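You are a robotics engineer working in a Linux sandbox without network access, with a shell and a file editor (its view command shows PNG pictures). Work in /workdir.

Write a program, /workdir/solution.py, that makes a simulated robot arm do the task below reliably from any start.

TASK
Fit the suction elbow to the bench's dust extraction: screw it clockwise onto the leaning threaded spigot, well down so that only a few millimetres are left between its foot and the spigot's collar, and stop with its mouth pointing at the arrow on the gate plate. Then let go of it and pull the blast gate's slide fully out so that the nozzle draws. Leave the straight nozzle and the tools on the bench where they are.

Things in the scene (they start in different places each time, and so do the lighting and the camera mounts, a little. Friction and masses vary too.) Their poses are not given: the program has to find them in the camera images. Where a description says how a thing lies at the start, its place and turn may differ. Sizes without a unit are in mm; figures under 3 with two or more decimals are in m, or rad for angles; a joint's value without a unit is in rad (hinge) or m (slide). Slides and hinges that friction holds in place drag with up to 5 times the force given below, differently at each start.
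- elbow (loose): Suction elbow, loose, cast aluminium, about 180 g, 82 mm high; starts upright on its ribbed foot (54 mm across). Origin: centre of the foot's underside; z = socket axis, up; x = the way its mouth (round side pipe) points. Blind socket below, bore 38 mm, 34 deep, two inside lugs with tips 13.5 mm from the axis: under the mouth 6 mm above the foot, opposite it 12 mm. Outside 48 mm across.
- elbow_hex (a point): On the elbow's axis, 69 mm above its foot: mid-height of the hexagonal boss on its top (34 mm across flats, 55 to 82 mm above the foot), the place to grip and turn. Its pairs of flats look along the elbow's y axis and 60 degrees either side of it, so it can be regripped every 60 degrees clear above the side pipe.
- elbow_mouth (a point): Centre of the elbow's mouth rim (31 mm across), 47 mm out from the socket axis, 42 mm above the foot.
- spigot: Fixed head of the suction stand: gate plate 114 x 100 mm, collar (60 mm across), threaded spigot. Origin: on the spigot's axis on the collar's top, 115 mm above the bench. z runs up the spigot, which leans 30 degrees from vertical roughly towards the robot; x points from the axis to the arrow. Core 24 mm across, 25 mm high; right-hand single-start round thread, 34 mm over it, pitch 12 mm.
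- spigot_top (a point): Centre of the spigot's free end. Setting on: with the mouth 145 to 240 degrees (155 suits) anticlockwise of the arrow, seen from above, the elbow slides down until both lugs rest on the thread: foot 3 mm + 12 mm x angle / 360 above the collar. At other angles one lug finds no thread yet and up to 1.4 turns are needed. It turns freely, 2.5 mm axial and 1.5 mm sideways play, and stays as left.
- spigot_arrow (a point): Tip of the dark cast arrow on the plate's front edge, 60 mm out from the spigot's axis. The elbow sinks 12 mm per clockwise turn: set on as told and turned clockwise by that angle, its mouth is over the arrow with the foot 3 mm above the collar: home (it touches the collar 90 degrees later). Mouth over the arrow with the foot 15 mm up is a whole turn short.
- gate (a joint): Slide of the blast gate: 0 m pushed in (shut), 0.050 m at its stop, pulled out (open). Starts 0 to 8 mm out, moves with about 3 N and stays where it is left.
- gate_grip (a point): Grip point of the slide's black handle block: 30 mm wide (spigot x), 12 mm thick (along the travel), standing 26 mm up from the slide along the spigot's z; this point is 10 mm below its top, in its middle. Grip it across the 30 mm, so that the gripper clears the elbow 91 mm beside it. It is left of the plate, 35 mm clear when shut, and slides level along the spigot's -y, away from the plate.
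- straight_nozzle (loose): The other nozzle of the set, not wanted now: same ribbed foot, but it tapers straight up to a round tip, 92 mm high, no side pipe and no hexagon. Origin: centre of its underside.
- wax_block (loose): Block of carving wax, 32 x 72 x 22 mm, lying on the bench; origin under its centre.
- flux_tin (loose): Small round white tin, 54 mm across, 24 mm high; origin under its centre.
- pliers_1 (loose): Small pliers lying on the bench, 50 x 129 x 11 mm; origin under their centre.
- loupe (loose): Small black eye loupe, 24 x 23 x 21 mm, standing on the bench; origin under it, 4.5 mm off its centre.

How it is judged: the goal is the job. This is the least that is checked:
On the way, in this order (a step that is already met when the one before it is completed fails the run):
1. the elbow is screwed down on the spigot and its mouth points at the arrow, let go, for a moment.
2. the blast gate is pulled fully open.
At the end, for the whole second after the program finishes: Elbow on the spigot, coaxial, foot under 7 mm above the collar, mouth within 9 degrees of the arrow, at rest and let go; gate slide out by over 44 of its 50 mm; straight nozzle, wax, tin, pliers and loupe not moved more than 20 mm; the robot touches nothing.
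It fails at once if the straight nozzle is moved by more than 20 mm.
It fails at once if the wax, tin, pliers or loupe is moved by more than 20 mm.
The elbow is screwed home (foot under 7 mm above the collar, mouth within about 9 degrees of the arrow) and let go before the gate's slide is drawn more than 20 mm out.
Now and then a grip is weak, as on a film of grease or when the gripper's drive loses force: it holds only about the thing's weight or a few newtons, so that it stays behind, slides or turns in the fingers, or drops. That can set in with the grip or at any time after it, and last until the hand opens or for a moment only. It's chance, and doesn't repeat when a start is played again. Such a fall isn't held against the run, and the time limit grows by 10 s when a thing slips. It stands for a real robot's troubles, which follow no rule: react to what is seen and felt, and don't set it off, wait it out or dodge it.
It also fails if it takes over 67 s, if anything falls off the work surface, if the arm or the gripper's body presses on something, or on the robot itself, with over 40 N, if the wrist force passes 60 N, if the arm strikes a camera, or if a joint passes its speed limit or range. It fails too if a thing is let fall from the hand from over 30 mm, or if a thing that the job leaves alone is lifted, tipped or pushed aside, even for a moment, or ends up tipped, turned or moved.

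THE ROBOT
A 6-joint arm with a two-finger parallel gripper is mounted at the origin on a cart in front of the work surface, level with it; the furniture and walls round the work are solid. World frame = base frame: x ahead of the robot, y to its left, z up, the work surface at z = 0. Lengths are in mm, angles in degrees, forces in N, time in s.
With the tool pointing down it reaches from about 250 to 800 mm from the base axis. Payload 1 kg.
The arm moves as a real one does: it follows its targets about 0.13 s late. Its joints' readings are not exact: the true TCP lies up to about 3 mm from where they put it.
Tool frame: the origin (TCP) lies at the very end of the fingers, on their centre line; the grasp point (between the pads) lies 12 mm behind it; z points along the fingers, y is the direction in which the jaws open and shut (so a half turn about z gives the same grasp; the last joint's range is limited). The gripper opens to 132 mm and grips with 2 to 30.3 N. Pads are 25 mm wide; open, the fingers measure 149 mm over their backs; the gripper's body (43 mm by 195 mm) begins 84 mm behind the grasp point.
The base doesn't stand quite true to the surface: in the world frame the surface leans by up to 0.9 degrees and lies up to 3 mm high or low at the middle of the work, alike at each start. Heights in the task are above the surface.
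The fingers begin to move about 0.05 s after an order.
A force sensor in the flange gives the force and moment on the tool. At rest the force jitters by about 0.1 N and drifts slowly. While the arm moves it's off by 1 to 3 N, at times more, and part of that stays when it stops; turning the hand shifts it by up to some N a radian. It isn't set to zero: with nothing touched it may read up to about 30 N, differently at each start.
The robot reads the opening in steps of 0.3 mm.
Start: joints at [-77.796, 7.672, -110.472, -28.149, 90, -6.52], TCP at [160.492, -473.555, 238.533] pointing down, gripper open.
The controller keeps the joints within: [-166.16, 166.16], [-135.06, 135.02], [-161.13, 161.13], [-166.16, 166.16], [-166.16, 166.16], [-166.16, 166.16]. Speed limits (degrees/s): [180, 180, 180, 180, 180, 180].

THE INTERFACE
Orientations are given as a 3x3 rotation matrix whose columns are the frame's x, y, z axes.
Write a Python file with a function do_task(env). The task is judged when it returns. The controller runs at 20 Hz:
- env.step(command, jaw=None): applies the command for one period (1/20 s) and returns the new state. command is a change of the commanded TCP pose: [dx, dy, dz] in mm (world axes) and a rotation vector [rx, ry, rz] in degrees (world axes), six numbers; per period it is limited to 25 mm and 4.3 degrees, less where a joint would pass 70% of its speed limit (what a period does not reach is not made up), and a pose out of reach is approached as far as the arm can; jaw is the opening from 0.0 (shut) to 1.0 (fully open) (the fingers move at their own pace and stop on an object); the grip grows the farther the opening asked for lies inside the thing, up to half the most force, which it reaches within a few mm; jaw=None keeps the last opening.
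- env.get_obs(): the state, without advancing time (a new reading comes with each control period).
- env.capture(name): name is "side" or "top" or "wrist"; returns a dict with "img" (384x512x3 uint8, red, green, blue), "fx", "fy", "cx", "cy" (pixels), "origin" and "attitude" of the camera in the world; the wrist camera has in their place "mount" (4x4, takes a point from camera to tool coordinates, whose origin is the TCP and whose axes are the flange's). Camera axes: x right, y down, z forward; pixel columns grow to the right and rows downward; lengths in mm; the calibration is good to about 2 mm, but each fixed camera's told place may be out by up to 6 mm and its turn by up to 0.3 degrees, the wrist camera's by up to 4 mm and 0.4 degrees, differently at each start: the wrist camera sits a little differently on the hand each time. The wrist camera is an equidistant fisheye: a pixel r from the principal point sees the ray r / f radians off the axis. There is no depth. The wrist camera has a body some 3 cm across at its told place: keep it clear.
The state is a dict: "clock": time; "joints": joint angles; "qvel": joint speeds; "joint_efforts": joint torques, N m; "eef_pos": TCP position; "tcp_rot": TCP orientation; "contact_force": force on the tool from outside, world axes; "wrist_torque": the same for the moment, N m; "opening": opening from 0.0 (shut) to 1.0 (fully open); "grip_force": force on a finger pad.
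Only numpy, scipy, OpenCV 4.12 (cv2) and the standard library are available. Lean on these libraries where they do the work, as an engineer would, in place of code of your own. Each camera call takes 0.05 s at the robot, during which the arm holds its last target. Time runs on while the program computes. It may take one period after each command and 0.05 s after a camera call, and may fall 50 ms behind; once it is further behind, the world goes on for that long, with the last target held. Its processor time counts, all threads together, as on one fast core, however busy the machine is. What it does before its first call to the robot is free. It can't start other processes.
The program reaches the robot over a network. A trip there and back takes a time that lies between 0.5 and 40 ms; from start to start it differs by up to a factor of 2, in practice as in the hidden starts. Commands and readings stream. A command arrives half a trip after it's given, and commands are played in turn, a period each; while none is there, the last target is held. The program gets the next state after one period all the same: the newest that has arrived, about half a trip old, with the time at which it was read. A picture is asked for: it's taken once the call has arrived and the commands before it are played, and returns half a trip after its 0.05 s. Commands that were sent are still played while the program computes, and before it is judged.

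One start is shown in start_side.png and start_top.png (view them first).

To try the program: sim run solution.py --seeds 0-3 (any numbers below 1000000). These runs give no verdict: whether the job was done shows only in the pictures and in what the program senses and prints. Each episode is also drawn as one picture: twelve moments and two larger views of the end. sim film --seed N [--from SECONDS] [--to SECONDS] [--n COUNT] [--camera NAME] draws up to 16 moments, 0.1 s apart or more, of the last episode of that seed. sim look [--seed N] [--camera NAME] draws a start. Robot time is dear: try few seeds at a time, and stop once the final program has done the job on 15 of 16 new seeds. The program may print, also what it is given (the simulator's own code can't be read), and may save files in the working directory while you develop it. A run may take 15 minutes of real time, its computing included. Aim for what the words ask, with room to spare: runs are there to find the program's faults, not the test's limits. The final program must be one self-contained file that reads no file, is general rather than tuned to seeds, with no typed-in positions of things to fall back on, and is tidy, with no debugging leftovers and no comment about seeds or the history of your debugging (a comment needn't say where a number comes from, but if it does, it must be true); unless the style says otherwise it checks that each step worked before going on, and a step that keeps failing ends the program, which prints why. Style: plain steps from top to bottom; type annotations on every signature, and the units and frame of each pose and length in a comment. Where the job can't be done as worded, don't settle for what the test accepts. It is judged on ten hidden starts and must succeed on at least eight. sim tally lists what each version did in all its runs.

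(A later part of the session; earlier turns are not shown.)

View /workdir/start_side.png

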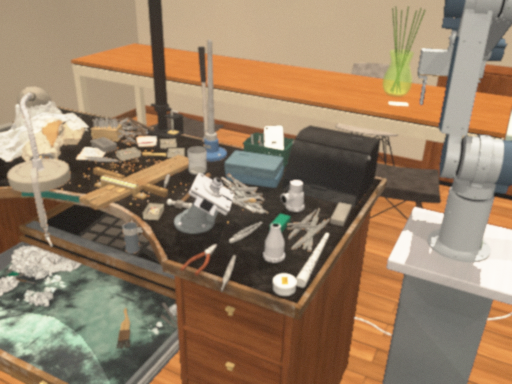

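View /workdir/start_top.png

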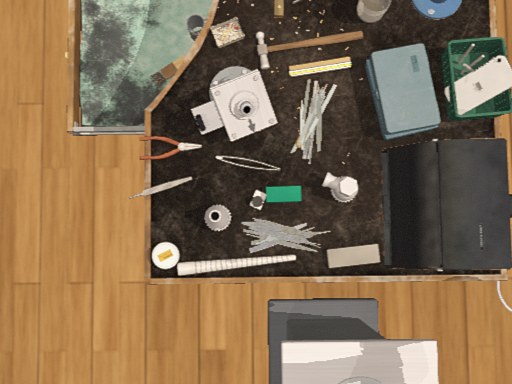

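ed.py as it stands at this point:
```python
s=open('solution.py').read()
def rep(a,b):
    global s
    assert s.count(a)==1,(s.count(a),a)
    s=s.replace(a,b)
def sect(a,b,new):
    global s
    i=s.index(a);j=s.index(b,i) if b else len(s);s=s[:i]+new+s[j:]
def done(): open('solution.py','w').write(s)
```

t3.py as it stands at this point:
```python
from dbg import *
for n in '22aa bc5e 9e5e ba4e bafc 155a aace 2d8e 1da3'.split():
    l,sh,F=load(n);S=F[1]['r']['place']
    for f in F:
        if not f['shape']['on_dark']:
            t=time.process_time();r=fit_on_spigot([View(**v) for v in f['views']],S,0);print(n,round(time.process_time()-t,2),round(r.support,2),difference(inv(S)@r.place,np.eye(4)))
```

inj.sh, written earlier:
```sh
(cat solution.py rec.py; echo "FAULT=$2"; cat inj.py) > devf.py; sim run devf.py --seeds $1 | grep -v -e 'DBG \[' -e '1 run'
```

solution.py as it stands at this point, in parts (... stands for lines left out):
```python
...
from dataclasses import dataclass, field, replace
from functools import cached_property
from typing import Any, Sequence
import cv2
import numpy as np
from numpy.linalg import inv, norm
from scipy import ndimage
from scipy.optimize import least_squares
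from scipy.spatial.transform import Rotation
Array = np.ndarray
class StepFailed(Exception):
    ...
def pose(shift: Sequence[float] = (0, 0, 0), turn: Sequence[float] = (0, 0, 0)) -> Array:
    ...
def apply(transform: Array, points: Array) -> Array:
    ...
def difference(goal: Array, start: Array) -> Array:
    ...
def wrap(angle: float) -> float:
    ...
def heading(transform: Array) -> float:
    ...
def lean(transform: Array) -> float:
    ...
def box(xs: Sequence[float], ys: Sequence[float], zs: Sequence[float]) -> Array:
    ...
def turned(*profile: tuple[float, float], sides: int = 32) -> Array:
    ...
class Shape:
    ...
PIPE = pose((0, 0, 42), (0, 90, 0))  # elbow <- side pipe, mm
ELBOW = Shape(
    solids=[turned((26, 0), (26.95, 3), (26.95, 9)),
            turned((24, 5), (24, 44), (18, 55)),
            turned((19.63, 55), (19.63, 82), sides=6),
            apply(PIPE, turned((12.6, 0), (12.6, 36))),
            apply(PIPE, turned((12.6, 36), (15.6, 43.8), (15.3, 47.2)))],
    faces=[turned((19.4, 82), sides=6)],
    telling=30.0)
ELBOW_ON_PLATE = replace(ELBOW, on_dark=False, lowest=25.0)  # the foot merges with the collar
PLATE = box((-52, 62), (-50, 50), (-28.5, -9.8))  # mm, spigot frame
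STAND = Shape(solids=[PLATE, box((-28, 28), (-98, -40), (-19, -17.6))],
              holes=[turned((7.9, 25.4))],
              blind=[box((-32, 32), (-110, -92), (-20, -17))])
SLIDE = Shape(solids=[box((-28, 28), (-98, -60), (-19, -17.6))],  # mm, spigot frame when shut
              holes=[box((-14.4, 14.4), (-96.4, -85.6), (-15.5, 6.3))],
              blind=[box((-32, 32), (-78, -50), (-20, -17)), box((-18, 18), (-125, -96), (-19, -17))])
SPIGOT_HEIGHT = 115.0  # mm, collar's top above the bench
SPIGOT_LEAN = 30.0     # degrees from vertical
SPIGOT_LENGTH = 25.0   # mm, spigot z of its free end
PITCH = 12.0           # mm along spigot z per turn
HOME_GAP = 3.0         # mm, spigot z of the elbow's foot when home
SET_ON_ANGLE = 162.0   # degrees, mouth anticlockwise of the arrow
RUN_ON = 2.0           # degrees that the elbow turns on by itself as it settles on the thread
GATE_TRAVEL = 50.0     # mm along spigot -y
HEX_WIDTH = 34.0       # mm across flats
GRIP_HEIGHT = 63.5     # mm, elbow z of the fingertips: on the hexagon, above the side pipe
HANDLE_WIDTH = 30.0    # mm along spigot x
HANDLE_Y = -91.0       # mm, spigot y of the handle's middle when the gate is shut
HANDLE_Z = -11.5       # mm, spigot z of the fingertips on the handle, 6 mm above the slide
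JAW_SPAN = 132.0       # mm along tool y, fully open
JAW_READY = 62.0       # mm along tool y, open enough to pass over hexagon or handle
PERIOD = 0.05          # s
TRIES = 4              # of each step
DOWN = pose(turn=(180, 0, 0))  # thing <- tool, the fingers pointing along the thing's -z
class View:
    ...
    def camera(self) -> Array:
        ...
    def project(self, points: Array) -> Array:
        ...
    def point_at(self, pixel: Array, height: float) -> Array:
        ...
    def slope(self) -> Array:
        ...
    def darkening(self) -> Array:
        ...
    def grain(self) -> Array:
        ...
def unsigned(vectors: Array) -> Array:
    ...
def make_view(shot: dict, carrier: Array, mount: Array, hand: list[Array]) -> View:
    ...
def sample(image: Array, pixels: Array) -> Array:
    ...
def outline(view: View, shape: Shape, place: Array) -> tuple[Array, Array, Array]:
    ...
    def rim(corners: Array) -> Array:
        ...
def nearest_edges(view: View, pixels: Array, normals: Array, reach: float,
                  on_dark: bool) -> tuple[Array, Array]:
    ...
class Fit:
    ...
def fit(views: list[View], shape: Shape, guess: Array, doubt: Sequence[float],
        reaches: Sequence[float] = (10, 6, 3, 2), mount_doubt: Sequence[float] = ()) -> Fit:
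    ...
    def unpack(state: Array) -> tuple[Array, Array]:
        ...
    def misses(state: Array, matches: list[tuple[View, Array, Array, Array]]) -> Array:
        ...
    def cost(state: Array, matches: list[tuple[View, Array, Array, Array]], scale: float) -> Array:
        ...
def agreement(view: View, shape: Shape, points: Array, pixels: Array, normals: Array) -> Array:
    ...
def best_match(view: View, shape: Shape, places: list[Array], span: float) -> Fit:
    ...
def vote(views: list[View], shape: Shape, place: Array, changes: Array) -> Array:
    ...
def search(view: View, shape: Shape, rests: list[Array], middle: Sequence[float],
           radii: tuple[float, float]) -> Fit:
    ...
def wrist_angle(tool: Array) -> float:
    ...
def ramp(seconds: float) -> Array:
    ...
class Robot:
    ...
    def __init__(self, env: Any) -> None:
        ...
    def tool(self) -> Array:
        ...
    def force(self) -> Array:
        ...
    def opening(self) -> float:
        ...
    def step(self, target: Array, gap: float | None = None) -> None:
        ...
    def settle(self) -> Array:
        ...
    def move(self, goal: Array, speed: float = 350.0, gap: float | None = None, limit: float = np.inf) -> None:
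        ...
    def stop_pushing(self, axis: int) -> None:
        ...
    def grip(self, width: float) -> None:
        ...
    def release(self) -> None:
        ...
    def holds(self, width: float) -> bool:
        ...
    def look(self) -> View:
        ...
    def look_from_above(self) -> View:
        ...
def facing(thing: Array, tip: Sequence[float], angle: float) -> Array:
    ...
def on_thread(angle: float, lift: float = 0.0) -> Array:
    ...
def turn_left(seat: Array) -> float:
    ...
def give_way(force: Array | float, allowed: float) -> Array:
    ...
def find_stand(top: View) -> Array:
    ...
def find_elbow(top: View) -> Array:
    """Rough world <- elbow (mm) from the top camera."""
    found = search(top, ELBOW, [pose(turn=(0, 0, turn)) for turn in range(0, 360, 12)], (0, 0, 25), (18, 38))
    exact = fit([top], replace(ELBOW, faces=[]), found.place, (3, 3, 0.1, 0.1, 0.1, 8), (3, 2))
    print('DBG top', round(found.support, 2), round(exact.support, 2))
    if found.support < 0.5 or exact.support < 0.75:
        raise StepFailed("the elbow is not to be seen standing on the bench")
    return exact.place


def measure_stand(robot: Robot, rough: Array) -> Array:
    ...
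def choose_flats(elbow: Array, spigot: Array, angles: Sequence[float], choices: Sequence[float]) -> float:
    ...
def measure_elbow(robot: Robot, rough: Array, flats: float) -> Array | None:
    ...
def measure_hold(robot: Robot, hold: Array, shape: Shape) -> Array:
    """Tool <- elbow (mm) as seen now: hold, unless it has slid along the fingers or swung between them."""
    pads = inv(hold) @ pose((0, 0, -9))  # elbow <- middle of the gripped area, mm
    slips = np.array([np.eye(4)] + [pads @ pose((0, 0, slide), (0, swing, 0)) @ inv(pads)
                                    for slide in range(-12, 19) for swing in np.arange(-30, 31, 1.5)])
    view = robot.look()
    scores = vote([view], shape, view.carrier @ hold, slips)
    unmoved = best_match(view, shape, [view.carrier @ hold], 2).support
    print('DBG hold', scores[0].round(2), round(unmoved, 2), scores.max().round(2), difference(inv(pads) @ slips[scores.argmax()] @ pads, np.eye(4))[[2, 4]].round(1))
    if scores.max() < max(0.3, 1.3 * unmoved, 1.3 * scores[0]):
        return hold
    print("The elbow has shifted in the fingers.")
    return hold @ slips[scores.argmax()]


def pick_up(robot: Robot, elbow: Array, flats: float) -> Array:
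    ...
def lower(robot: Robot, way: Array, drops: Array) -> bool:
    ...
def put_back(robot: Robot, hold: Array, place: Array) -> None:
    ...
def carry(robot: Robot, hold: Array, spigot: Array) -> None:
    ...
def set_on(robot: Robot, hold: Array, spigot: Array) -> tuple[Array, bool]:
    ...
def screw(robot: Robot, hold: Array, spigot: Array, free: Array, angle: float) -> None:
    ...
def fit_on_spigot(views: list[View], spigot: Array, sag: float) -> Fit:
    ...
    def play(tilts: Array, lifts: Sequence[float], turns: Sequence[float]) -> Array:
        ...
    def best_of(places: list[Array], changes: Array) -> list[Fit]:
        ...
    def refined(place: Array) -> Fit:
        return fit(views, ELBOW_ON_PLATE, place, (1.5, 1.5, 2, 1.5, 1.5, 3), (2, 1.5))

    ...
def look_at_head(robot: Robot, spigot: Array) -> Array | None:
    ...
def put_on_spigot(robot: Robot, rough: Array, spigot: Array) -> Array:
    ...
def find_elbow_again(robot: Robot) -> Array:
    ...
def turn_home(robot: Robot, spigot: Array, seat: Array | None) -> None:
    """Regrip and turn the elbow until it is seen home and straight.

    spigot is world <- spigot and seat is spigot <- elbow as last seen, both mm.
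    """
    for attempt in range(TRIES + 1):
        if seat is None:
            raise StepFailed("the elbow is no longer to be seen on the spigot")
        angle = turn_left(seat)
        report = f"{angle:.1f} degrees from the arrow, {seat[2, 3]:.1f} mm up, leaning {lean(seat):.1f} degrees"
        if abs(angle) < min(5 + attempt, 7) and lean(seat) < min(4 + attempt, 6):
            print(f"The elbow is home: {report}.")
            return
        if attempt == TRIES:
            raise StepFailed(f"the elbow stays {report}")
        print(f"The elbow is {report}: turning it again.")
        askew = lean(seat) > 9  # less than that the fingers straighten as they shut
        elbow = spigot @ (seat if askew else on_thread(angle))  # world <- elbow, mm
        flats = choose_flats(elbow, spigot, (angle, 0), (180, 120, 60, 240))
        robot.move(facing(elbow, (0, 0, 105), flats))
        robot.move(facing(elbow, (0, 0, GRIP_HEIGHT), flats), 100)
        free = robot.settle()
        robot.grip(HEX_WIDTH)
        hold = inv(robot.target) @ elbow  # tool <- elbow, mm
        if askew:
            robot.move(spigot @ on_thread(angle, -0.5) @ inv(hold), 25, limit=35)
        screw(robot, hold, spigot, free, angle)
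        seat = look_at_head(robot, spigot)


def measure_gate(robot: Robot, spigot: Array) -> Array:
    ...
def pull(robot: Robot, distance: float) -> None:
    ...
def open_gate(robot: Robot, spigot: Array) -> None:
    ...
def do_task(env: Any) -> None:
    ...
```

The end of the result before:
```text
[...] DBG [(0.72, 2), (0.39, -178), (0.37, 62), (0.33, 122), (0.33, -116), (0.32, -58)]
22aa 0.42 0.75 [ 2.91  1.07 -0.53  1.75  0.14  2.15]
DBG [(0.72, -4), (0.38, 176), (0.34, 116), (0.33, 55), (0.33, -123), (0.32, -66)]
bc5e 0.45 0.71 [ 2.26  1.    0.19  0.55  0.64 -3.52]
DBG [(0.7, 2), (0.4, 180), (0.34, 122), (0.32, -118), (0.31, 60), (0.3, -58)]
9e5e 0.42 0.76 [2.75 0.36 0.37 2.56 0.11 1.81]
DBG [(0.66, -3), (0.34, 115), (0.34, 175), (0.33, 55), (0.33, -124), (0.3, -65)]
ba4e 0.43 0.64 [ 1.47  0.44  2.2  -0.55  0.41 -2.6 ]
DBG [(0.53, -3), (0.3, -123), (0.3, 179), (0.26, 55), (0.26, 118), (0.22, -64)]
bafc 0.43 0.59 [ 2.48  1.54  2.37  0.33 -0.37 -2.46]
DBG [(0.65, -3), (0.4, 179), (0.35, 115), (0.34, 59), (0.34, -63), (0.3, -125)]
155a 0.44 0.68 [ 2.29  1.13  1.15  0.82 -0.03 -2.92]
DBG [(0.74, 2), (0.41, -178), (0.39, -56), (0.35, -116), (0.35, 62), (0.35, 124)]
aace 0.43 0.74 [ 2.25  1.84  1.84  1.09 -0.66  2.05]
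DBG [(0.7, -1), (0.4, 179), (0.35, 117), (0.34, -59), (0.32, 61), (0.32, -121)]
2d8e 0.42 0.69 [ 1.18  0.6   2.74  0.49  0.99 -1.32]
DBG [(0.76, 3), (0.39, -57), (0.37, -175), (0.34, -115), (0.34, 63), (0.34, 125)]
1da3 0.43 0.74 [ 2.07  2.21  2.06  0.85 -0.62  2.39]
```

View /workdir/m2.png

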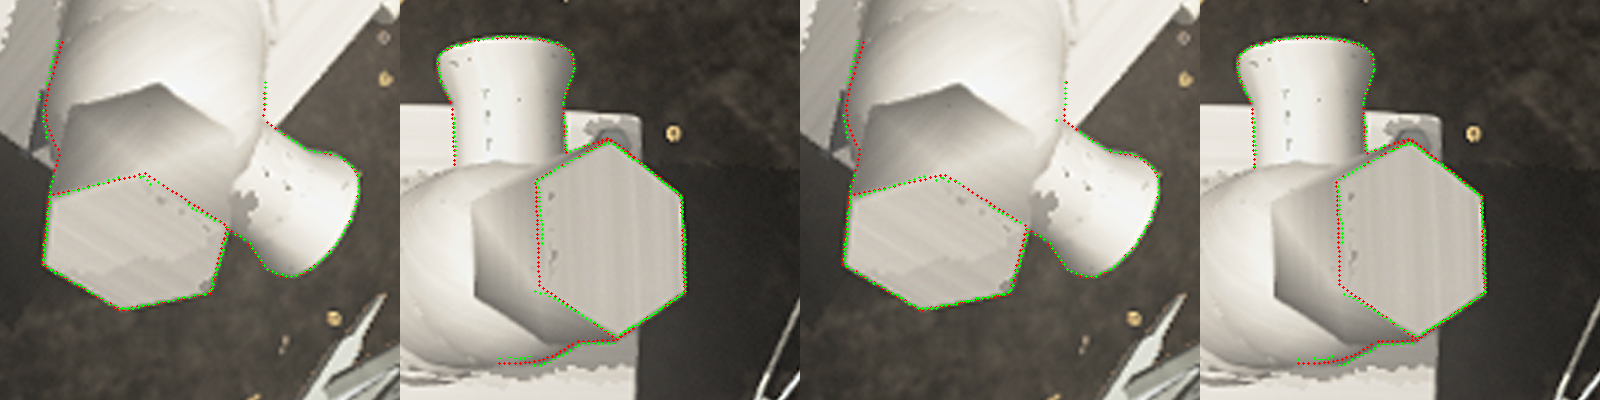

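```bash
cd /workdir; python3 - <<'E'
from ed import *
rep("(1.5, 1.5, 2, 1.5, 1.5, 3)","(0.8, 0.8, 0.8, 1.5, 1.5, 3)")
rep("exact.support < 0.75","exact.support < 0.65")
rep("np.arange(-30, 31, 1.5)","np.arange(-39, 40, 1.5)")
rep("if abs(angle) < min(5 + attempt, 7) and","if seat[2, 3] < 7 and abs(angle) < min(5 + attempt, 7) and")
done()
E
python3 t3.py | grep -v DBG;  bash inj.sh 9 "('screw',16,50,999)"; bash inj.sh 13 "('carry',15,34.05,999)"; bash inj.sh 14 "('screw',5,34.05,999)"
```

```text
22aa 0.46 0.74 [1.46 2.04 2.37 7.68 0.91 2.82]
22aa 0.44 0.62 [1.33 1.18 2.19 2.2  0.72 2.2 ]
bc5e 0.45 0.67 [ 1.47  0.3   1.85 -0.44  0.83 -3.44]
9e5e 0.42 0.74 [2.33 0.49 0.75 2.65 0.41 1.68]
ba4e 0.44 0.65 [ 1.11  0.38  2.63 -0.64  0.7  -2.55]
bafc 0.44 0.59 [ 2.38  1.77  2.89  0.42 -0.3  -2.74]
155a 0.44 0.68 [ 2.04  0.94  1.67  0.59 -0.01 -2.81]
aace 0.43 0.75 [ 1.98  1.71  2.21  0.93 -0.49  2.1 ]
2d8e 0.44 0.68 [ 0.88  0.4   3.09  0.26  1.21 -1.25]
1da3 0.43 0.74 [ 1.83  2.03  2.52  0.67 -0.5   2.51]
seed 9: ran (57.33 s, 2.74 s of it while the program computed)
  peaks (forces smoothed over 0.04 s; joint_speed as a share of its limit): {'wrist_N': 22.89, 'joint_speed': 0.51}
  printed:
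    DBG top 0.79 0.97
    DBG hold 0.39 0.49 0.49 [-3.  0.]
    DBG hold 0.92 0.92 0.97 [0.  1.5]
    DBG hold 0.93 0.93 0.98 [0.  1.5]
    DBG set on [ 1.5  0.1 -1.3] 0.2 20.7083
    INJECT ('screw', 16, 50, 999) 21.5083
    DBG head 0.32 [ 0.7 -0.7  1.1 -0.5 -5.7 -8. ] 26.6417
    The elbow has dropped: looking for it again.
    DBG top 0.81 1.0
    DBG hold 0.69 0.69 0.69 [0. 0.]
    DBG hold 0.95 0.95 0.96 [0.  1.5]
    DBG hold 0.97 0.97 0.98 [0.  1.5]
    DBG set on [ 1.4  0.1 -1.7] 0.2 42.6917
    DBG head 0.67 [ 0.8  1.5  3.6 -0.5  0.6  1.2] 48.775
    The elbow is home: 1.2 degrees from the arrow, 3.6 mm up, leaning 0.8 degrees.
    The gate is open by 49.9 mm.
    saved /workdir/data/r_f52c.pkl t 55.95
seed 9 drawn, picture: /workdir/pics/film_21_9.png
seed 13: ran (36.28 s, 1.24 s of it while the program computed)
  peaks (forces smoothed over 0.04 s; joint_speed as a share of its limit): {'wrist_N': 25.72, 'joint_speed': 0.51}
  printed:
    DBG top 0.75 1.0
    DBG hold 0.69 0.74 0.69 [0. 0.]
    INJECT ('carry', 15, 34.05, 999) 14.8583
    DBG hold -0.06 0.0 0.86 [ 8.  -1.5]
    The elbow has shifted in the fingers.
    DBG hold 0.76 0.8 0.84 [-0.   4.5]
    DBG set on [ 1.5 -0.1  0.3] 0.2 20.875
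    DBG head 0.69 [ 2.4 -0.9  1.3  1.8  0.6  3.8] 27.2917
    The elbow is home: 3.8 degrees from the arrow, 1.3 mm up, leaning 1.9 degrees.
    The gate is open by 50.1 mm.
    saved /workdir/data/r_a72d.pkl t 34.9083
seed 13 drawn, picture: /workdir/pics/film_22_13.png
seed 14: ran (36.79 s, 1.38 s of it while the program computed)
  peaks (forces smoothed over 0.04 s; joint_speed as a share of its limit): {'wrist_N': 16.99, 'joint_speed': 0.51}
  printed:
    DBG top 0.8 1.0
    DBG hold 0.63 0.68 0.63 [0. 0.]
    DBG hold 0.91 0.91 0.93 [1.  1.5]
    DBG hold 0.85 0.85 0.9 [1.  1.5]
    DBG set on [ 1.3 -0.3 -1.6] 0.1 21.1667
    INJECT ('screw', 5, 34.05, 999) 21.4167
    DBG head 0.74 [ 1.4 -0.2  2.   1.9  1.8  2.9] 27.875
    The elbow is home: 3.0 degrees from the arrow, 2.0 mm up, leaning 2.6 degrees.
    The gate is open by 50.2 mm.
    saved /workdir/data/r_e515.pkl t 35.4333
seed 14 drawn, picture: /workdir/pics/film_23_14.png
```

```bash
cd /workdir; bash inj.sh 9 "('screw',23,125,999)"; cp solution.py with_dbg.py; sed -i "/print('DBG/d" solution.py; sed -n '/the steps$/,$p' solution.py; awk 'length>120{print FILENAME": "FNR}' solution.py
```

```text
seed 9: ran (48.54 s, 2.38 s of it while the program computed)
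  peaks (forces smoothed over 0.04 s; joint_speed as a share of its limit): {'wrist_N': 26.45, 'joint_speed': 0.51}
  printed:
    DBG top 0.79 0.97
    DBG hold 0.39 0.49 0.49 [-3.  0.]
    DBG hold 0.92 0.92 0.97 [0.  1.5]
    DBG hold 0.92 0.92 0.98 [0.  1.5]
    DBG set on [ 1.5  0.1 -1.3] 0.2 20.6917
    INJECT ('screw', 23, 125, 999) 21.8417
    DBG head 0.74 [ 0.7  0.8  6.7 11.7 16.1 88.8] 27.125
    The elbow is 90.1 degrees from the arrow, 6.7 mm up, leaning 18.0 degrees: turning it again.
    DBG head 0.67 [ 0.7 -0.9  4.1 -1.2  1.3  0.2] 40.05
    The elbow is home: 0.2 degrees from the arrow, 4.1 mm up, leaning 1.8 degrees.
    The gate is open by 50.1 mm.
    saved /workdir/data/r_7190.pkl t 47.1667
seed 9 drawn, picture: /workdir/pics/film_24_9.png
# ---------------------------------------------------------------- the steps

def facing(thing: Array, tip: Sequence[float], angle: float) -> Array:
    """World <- tool (mm) with the fingers along the -z of a thing (world <- thing, mm).

    They end at tip (mm, thing's frame); tool x lies angle (degrees) anticlockwise of the thing's x.
    """
    return thing @ pose(tip, (0, 0, angle)) @ DOWN


def on_thread(angle: float, lift: float = 0.0) -> Array:
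    """Spigot <- elbow (mm) with angle (degrees) left to turn, lift (mm, spigot z) off the thread."""
    return pose((0, 0, HOME_GAP + PITCH * angle / 360 + lift), (0, 0, angle))


def turn_left(seat: Array) -> float:
    """Degrees that an elbow on the thread (spigot <- elbow, mm) has left to turn, from -105 to 255."""
    return 75 + wrap(heading(seat) - 75)


def give_way(force: Array | float, allowed: float) -> Array:
    """Shift (mm per period, along the force's axes) that eases a force (N) beyond what is allowed."""
    return np.clip(0.04 * (force - np.clip(force, -allowed, allowed)), -0.4, 0.4)


def find_stand(top: View) -> Array:
    """Rough world <- spigot (mm) from the top camera."""
    rests = [pose((0, 0, SPIGOT_HEIGHT), (0, 0, turn)) @ pose(turn=(0, SPIGOT_LEAN, 0))
             for turn in range(120, 241, 5)]
    found = search(top, STAND, rests, (5, 0, -10), (40, 75))
    if found.support < 0.4:
        raise StepFailed("the suction stand is not to be seen")
    return found.place


def find_elbow(top: View) -> Array:
    """Rough world <- elbow (mm) from the top camera."""
    found = search(top, ELBOW, [pose(turn=(0, 0, turn)) for turn in range(0, 360, 12)], (0, 0, 25), (18, 38))
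    exact = fit([top], replace(ELBOW, faces=[]), found.place, (3, 3, 0.1, 0.1, 0.1, 8), (3, 2))
    if found.support < 0.5 or exact.support < 0.65:
        raise StepFailed("the elbow is not to be seen standing on the bench")
    return exact.place


def measure_stand(robot: Robot, rough: Array) -> Array:
    """World <- spigot (mm) from a rough one; three turns of the wrist also calibrate its camera."""
    views = []
    for angle, height in ((255, 110), (180, 55), (105, 80)):  # degrees; mm, spigot z
        robot.move(facing(rough, (0, 0, height), angle))
        views.append(robot.look())
    guess = best_match(views[0], STAND, [rough], 27).place
    found = fit(views, STAND, guess, (10, 10, 10, 2, 2, 6), (14, 8, 4, 2, 2), (2.5, 2.5, 1.5, 0.25, 0.25, 0.25))
    if found.support < 0.6 or abs(lean(found.place) - SPIGOT_LEAN) > 3:
        raise StepFailed("the wrist camera cannot make out the gate plate")
    robot.mount = found.mount
    return found.place


def choose_flats(elbow: Array, spigot: Array, angles: Sequence[float], choices: Sequence[float]) -> float:
    """The first tool angle among choices (degrees, elbow frame) that keeps the wrist within its range.

    The hand goes from elbow (world <- elbow, mm) through angles on the spigot (world <- spigot, mm).
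    """
    places = [elbow] + [spigot @ on_thread(angle) for angle in np.linspace(*angles, 9)]
    for flats in choices:
        if all(abs(wrist_angle(facing(place, (0, 0, GRIP_HEIGHT), flats))) < 152 for place in places):
            return flats
    raise StepFailed("no grip on the hexagon is within the wrist's range")


def measure_elbow(robot: Robot, rough: Array, flats: float) -> Array | None:
    """World <- elbow (mm) on the bench from two wrist views, or None if it does not stand near rough."""
    robot.move(facing(rough, (0, 0, 170), flats) @ pose((-45, 0, 0)), gap=90)
    far = robot.look()
    turns = [rough @ pose(turn=(0, 0, turn)) for turn in range(-20, 21, 10)]
    found = fit([far], ELBOW, best_match(far, ELBOW, turns, 27).place, (8, 8, 1.5, 0.4, 0.4, 12), (6, 3, 2))
    if found.support < 0.55:
        return None
    robot.move(facing(found.place, (0, 0, 98), flats))
    found = fit([far, robot.look()], ELBOW, found.place, (3, 3, 3, 0.3, 0.3, 3), (5, 3, 2))
    return found.place if found.support >= 0.5 else None


def measure_hold(robot: Robot, hold: Array, shape: Shape) -> Array:
    """Tool <- elbow (mm) as seen now: hold, unless it has slid along the fingers or swung between them."""
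    pads = inv(hold) @ pose((0, 0, -9))  # elbow <- middle of the gripped area, mm
    slips = np.array([np.eye(4)] + [pads @ pose((0, 0, slide), (0, swing, 0)) @ inv(pads)
                                    for slide in range(-12, 19) for swing in np.arange(-39, 40, 1.5)])
    view = robot.look()
    scores = vote([view], shape, view.carrier @ hold, slips)
    unmoved = best_match(view, shape, [view.carrier @ hold], 2).support
    if scores.max() < max(0.3, 1.3 * unmoved, 1.3 * scores[0]):
        return hold
    print("The elbow has shifted in the fingers.")
    return hold @ slips[scores.argmax()]


def pick_up(robot: Robot, elbow: Array, flats: float) -> Array:
    """Grip the elbow (world <- elbow, mm) and lift it just off the bench; returns tool <- elbow (mm)."""
    robot.move(facing(elbow, (0, 0, GRIP_HEIGHT), flats), 100, JAW_READY)
    robot.grip(HEX_WIDTH)
    along, _, depth = (inv(robot.tool) @ elbow)[:3, 3]  # mm, tool frame; the pads centre it in y
    robot.move(pose((0, 0, 25)) @ robot.target, 150)
    return pose((along, 0, depth)) @ DOWN @ pose(turn=(0, 0, -flats))


def lower(robot: Robot, way: Array, drops: Array) -> bool:
    """Move along way (unit vector, world) by each of drops (mm from here); True at the first touch."""
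    start = robot.target
    pushes = []
    for drop in drops:
        robot.step(pose(way * drop) @ start)
        pushes.append(-robot.state["contact_force"] @ way)
        if len(pushes) > 6 and min(pushes[-2:]) - np.median(pushes[:-3]) > 2.0:
            return True
    return False


def put_back(robot: Robot, hold: Array, place: Array) -> None:
    """Stand the held elbow (hold: tool <- elbow, mm) at its place (world <- elbow, mm) and let go."""
    if (robot.target @ hold)[2, 3] > 60:
        robot.move(robot.target @ pose((0, 0, -45)), 150)
        robot.move(pose((0, 0, 150)) @ place @ inv(hold))
        hold = measure_hold(robot, hold, ELBOW)
    robot.move(pose((0, 0, 15)) @ place @ inv(hold), 250)
    robot.settle()
    lower(robot, np.array([0, 0, -1.0]), np.arange(0, 22, 0.8))
    robot.release()
    robot.move(pose((0, 0, 50)) @ robot.target)


def carry(robot: Robot, hold: Array, spigot: Array) -> None:
    """Bring the elbow (hold: tool <- elbow, mm) over the end of the spigot (world <- spigot, mm)."""
    robot.move(pose((0, 0, 125)) @ robot.target)
    if robot.holds(HEX_WIDTH):
        robot.move(spigot @ on_thread(SET_ON_ANGLE, 42) @ inv(hold), 300)
    if robot.holds(HEX_WIDTH):
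        robot.move(spigot @ on_thread(SET_ON_ANGLE, 27) @ inv(hold), 60)


def set_on(robot: Robot, hold: Array, spigot: Array) -> tuple[Array, bool]:
    """Lower the elbow onto the thread of the spigot (world <- spigot, mm).

    Returns the hold (tool <- elbow, mm) as it is then, and whether the lugs have reached the thread.
    """
    seen = measure_hold(robot, hold, ELBOW_ON_PLATE)
    if seen is not hold:
        hold = seen
        robot.move(spigot @ on_thread(SET_ON_ANGLE, 27) @ inv(hold), 60)
        robot.settle()
    lower(robot, -spigot[:3, 2], np.r_[np.arange(0, 24, 0.7), np.arange(24, 34, 0.3)])
    robot.stop_pushing(2)
    hold = measure_hold(robot, hold, ELBOW_ON_PLATE)
    miss = inv(spigot @ on_thread(SET_ON_ANGLE)) @ robot.tool @ hold  # resting elbow <- elbow, mm
    return hold, bool(-5.5 < miss[2, 3] < 2.5 and norm(miss[:2, 3]) < 9 and robot.holds(HEX_WIDTH))


def screw(robot: Robot, hold: Array, spigot: Array, free: Array, angle: float) -> None:
    """Turn the held elbow, angle (degrees) short of home, along the thread to home, and let go.

    hold is tool <- elbow and spigot is world <- spigot, both mm; free is the force (N, tool axes)
    that is read with nothing pushing on the hand.
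    """
    lift = (inv(spigot @ on_thread(angle)) @ robot.target @ hold)[2, 3] + 0.5  # mm, spigot z
    for share in ramp(abs(angle - RUN_ON) / 65):
        robot.step(spigot @ on_thread(angle + (RUN_ON - angle) * share, lift) @ inv(hold))
        lift -= give_way((robot.force - free)[2], 4.0)
        if norm(robot.force - free) > 35 or robot.opening < HEX_WIDTH - 2.5:
            print("The elbow binds or has left the fingers.")
            break
    robot.settle()
    robot.release()
    robot.move(robot.target @ pose((0, 0, -45)), 200, 90)


def fit_on_spigot(views: list[View], spigot: Array, sag: float) -> Fit:
    """The elbow as seen on the spigot (world <- spigot, mm), leaning downhill by about sag (degrees)."""
    def play(tilts: Array, lifts: Sequence[float], turns: Sequence[float]) -> Array:
        return np.array([pose((0, 0, 5 + lift), (roll, pitch, turn)) @ pose((0, 0, -5))
                         for roll in tilts for pitch in tilts for lift in lifts for turn in turns])

    def best_of(places: list[Array], changes: Array) -> list[Fit]:
        votes = [(place, vote(views, ELBOW_ON_PLATE, place, changes)) for place in places]
        fits = [Fit(place @ changes[scores.argmax()], views[0].mount, scores.max()) for place, scores in votes]
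        return sorted(fits, key=lambda each: -each.support)

    sagging = spigot @ pose((0, 0, 18), (0, sag, 0)) @ pose((0, 0, -18))  # it tips about its lugs
    coarse = best_of([sagging @ on_thread(angle) for angle in range(-96, 241, 6)],
                     play(np.arange(-6.5, 7, 1.3), [0], [0]))
    fine = best_of([each.place for each in coarse[:4]],
                   play(np.arange(-1.2, 1.3, 0.6), [-3, -1.5, 0, 1.5, 3], [-2, 0, 2]))
    def refined(place: Array) -> Fit:
        return fit(views, ELBOW_ON_PLATE, place, (0.8, 0.8, 0.8, 1.5, 1.5, 3), (2, 1.5))

    hexagon = refined(fine[0].place).place
    sixths = [hexagon @ pose(turn=(0, 0, turn)) for turn in range(0, 360, 60)]  # the side pipe decides
    rocks = np.array([pose((0, 0, 82), (roll, pitch, turn)) @ pose((0, 0, -82))
                      for roll in (-3, -1.5, 0, 1.5, 3) for pitch in (-3, -1.5, 0, 1.5, 3) for turn in (-2, 0, 2)])
    return refined(best_of(sixths, rocks)[0].place)


def look_at_head(robot: Robot, spigot: Array) -> Array | None:
    """Spigot <- elbow (mm) from two wrist views, or None if it is not on the spigot (world <- spigot, mm)."""
    views = [robot.look()]
    robot.move(facing(spigot, (0, -75, 112), 90))
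    views.append(robot.look())
    found = fit_on_spigot(views, spigot, 0)
    if found.support < 0.5 or lean(inv(spigot) @ found.place) > 8:  # with little thread in hand it can hang askew
        found = max([found] + [fit_on_spigot(views, spigot, sag) for sag in (12, 23)], key=lambda each: each.support)
    seat = inv(spigot) @ found.place  # spigot <- elbow, mm
    on_it = found.support > 0.4 and abs(seat[2, 3] - on_thread(turn_left(seat))[2, 3]) < PITCH / 2
    return seat if on_it else None


def put_on_spigot(robot: Robot, rough: Array, spigot: Array) -> Array:
    """Fetch the elbow from about rough (world <- elbow, mm) and screw it on (spigot: world <- spigot, mm).

    Returns how it is then seen to sit: spigot <- elbow, mm.
    """
    for _ in range(TRIES + 1):
        flats = choose_flats(rough, spigot, (SET_ON_ANGLE, 0), (120, 60))  # from 60 it rocks when let go
        elbow = measure_elbow(robot, rough, flats)
        if elbow is None:
            print("The elbow is not where it was: looking for it again.")
            rough = find_elbow_again(robot)
            continue
        rough = pose(elbow[:3, 3], (0, 0, heading(elbow)))

        hold = pick_up(robot, elbow, flats)
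        seen = measure_hold(robot, hold, ELBOW)
        if not robot.holds(HEX_WIDTH):
            print("The elbow stayed behind: gripping it again.")
            robot.move(pose((0, 0, 40)) @ robot.target, gap=JAW_READY)
            continue
        if seen is not hold or robot.state["grip_force"] < 8:
            print("The grip on the elbow is weak: gripping it again.")
            put_back(robot, seen, elbow)
            continue

        carry(robot, hold, spigot)
        if robot.holds(HEX_WIDTH):
            free = robot.settle()
            hold, seated = set_on(robot, hold, spigot)
            if seated:
                screw(robot, hold, spigot, free, SET_ON_ANGLE)
            elif robot.holds(HEX_WIDTH):
                print("The elbow did not reach the thread: gripping it again.")
                put_back(robot, hold, elbow)
                continue
            else:
                robot.move(robot.target @ pose((0, 0, -45)), 200, JAW_READY)
        if norm((inv(spigot) @ robot.target)[:2, 3]) < 40:
            seat = look_at_head(robot, spigot)
            if seat is not None:
                return seat
        print("The elbow has dropped: looking for it again.")
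        rough = find_elbow_again(robot)
    raise StepFailed("the elbow could not be set on the spigot")


def find_elbow_again(robot: Robot) -> Array:
    """Swing the arm out of the top camera's way; returns a rough world <- elbow (mm)."""
    robot.move(pose((0, 0, max(0.0, robot.start[2, 3] - robot.target[2, 3]))) @ robot.target, gap=JAW_READY)
    robot.move(pose(turn=(0, 0, 40)) @ robot.start)
    return find_elbow(robot.look_from_above())


def turn_home(robot: Robot, spigot: Array, seat: Array | None) -> None:
    """Regrip and turn the elbow until it is seen home and straight.

    spigot is world <- spigot and seat is spigot <- elbow as last seen, both mm.
    """
    for attempt in range(TRIES + 1):
        if seat is None:
            raise StepFailed("the elbow is no longer to be seen on the spigot")
        angle = turn_left(seat)
        report = f"{angle:.1f} degrees from the arrow, {seat[2, 3]:.1f} mm up, leaning {lean(seat):.1f} degrees"
        if seat[2, 3] < 7 and abs(angle) < min(5 + attempt, 7) and lean(seat) < min(4 + attempt, 6):
            print(f"The elbow is home: {report}.")
            return
        if attempt == TRIES:
            raise StepFailed(f"the elbow stays {report}")
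        print(f"The elbow is {report}: turning it again.")
        askew = lean(seat) > 9  # less than that the fingers straighten as they shut
        elbow = spigot @ (seat if askew else on_thread(angle))  # world <- elbow, mm
        flats = choose_flats(elbow, spigot, (angle, 0), (180, 120, 60, 240))
        robot.move(facing(elbow, (0, 0, 105), flats))
        robot.move(facing(elbow, (0, 0, GRIP_HEIGHT), flats), 100)
        free = robot.settle()
        robot.grip(HEX_WIDTH)
        hold = inv(robot.target) @ elbow  # tool <- elbow, mm
        if askew:
            robot.move(spigot @ on_thread(angle, -0.5) @ inv(hold), 25, limit=35)
        screw(robot, hold, spigot, free, angle)
        seat = look_at_head(robot, spigot)


def measure_gate(robot: Robot, spigot: Array) -> Array:
    """Shift of the slide from shut (mm, spigot frame) as seen now; spigot is world <- spigot, mm."""
    view = robot.look()
    places = [spigot @ pose((0, -out, 0)) for out in np.arange(0, GATE_TRAVEL + 1, 2)]
    found = fit([view], SLIDE, best_match(view, SLIDE, places, 3).place, (1, 3, 0.3, 0.1, 0.1, 0.1), (3, 2))
    if found.support < 0.45:
        raise StepFailed("the wrist camera cannot make out the gate's slide")
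    return (inv(spigot) @ found.place)[:3, 3]


def pull(robot: Robot, distance: float) -> None:
    """Grip the gate's handle, draw it along tool -x to its stop, about distance (mm) away, and let go."""
    free = robot.settle()
    robot.grip(HANDLE_WIDTH)
    start = robot.tool  # world <- tool, mm
    drags = []
    for _ in range(90):
        force = robot.force - free
        left = distance + (inv(start) @ robot.tool)[0, 3]  # mm along tool -x
        drags.append(force[0])
        at_stop = left < 3 and force[0] > np.median(drags) + 7
        if at_stop or left < -3 or force[0] > 30 or norm(force) > 42 or not robot.holds(HANDLE_WIDTH):
            break
        robot.step(robot.target @ pose((-1.8 if left > 11 else -0.5, *give_way(force[1:], 4.0))))
    robot.stop_pushing(0)
    robot.release()


def open_gate(robot: Robot, spigot: Array) -> None:
    """Pull the slide until it is seen at its stop; spigot is world <- spigot, mm."""
    robot.move(facing(spigot, (0, HANDLE_Y - 4, 35), 90), gap=JAW_READY)
    for attempt in range(TRIES + 1):
        across, along, _ = measure_gate(robot, spigot)  # mm, spigot x and y
        if -along > GATE_TRAVEL - 2.5:
            print(f"The gate is open by {-along:.1f} mm.")
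            return
        if attempt == TRIES:
            raise StepFailed(f"the gate stays only {-along:.0f} mm open")
        if attempt > 0:
            print(f"The gate is only {-along:.0f} mm open: pulling it again.")
            robot.move(facing(spigot, (across, HANDLE_Y + along, 30), 90))
        robot.move(facing(spigot, (across, HANDLE_Y + along, HANDLE_Z), 90), 100)
        pull(robot, GATE_TRAVEL + along)
        robot.move(robot.target @ pose((0, 0, -46)), 200)


def do_task(env: Any) -> None:
    """Fit the elbow and open the gate; prints why if it has to stop."""
    cv2.setNumThreads(1)
    robot = Robot(env)
    try:
        top = robot.look_from_above()
        elbow = find_elbow(top)                         # world <- elbow, mm
        spigot = measure_stand(robot, find_stand(top))  # world <- spigot, mm
        seat = put_on_spigot(robot, elbow, spigot)      # spigot <- elbow, mm
        turn_home(robot, spigot, seat)
        open_gate(robot, spigot)
    except StepFailed as reason:
        print(f"Stopped: {reason}.")
```

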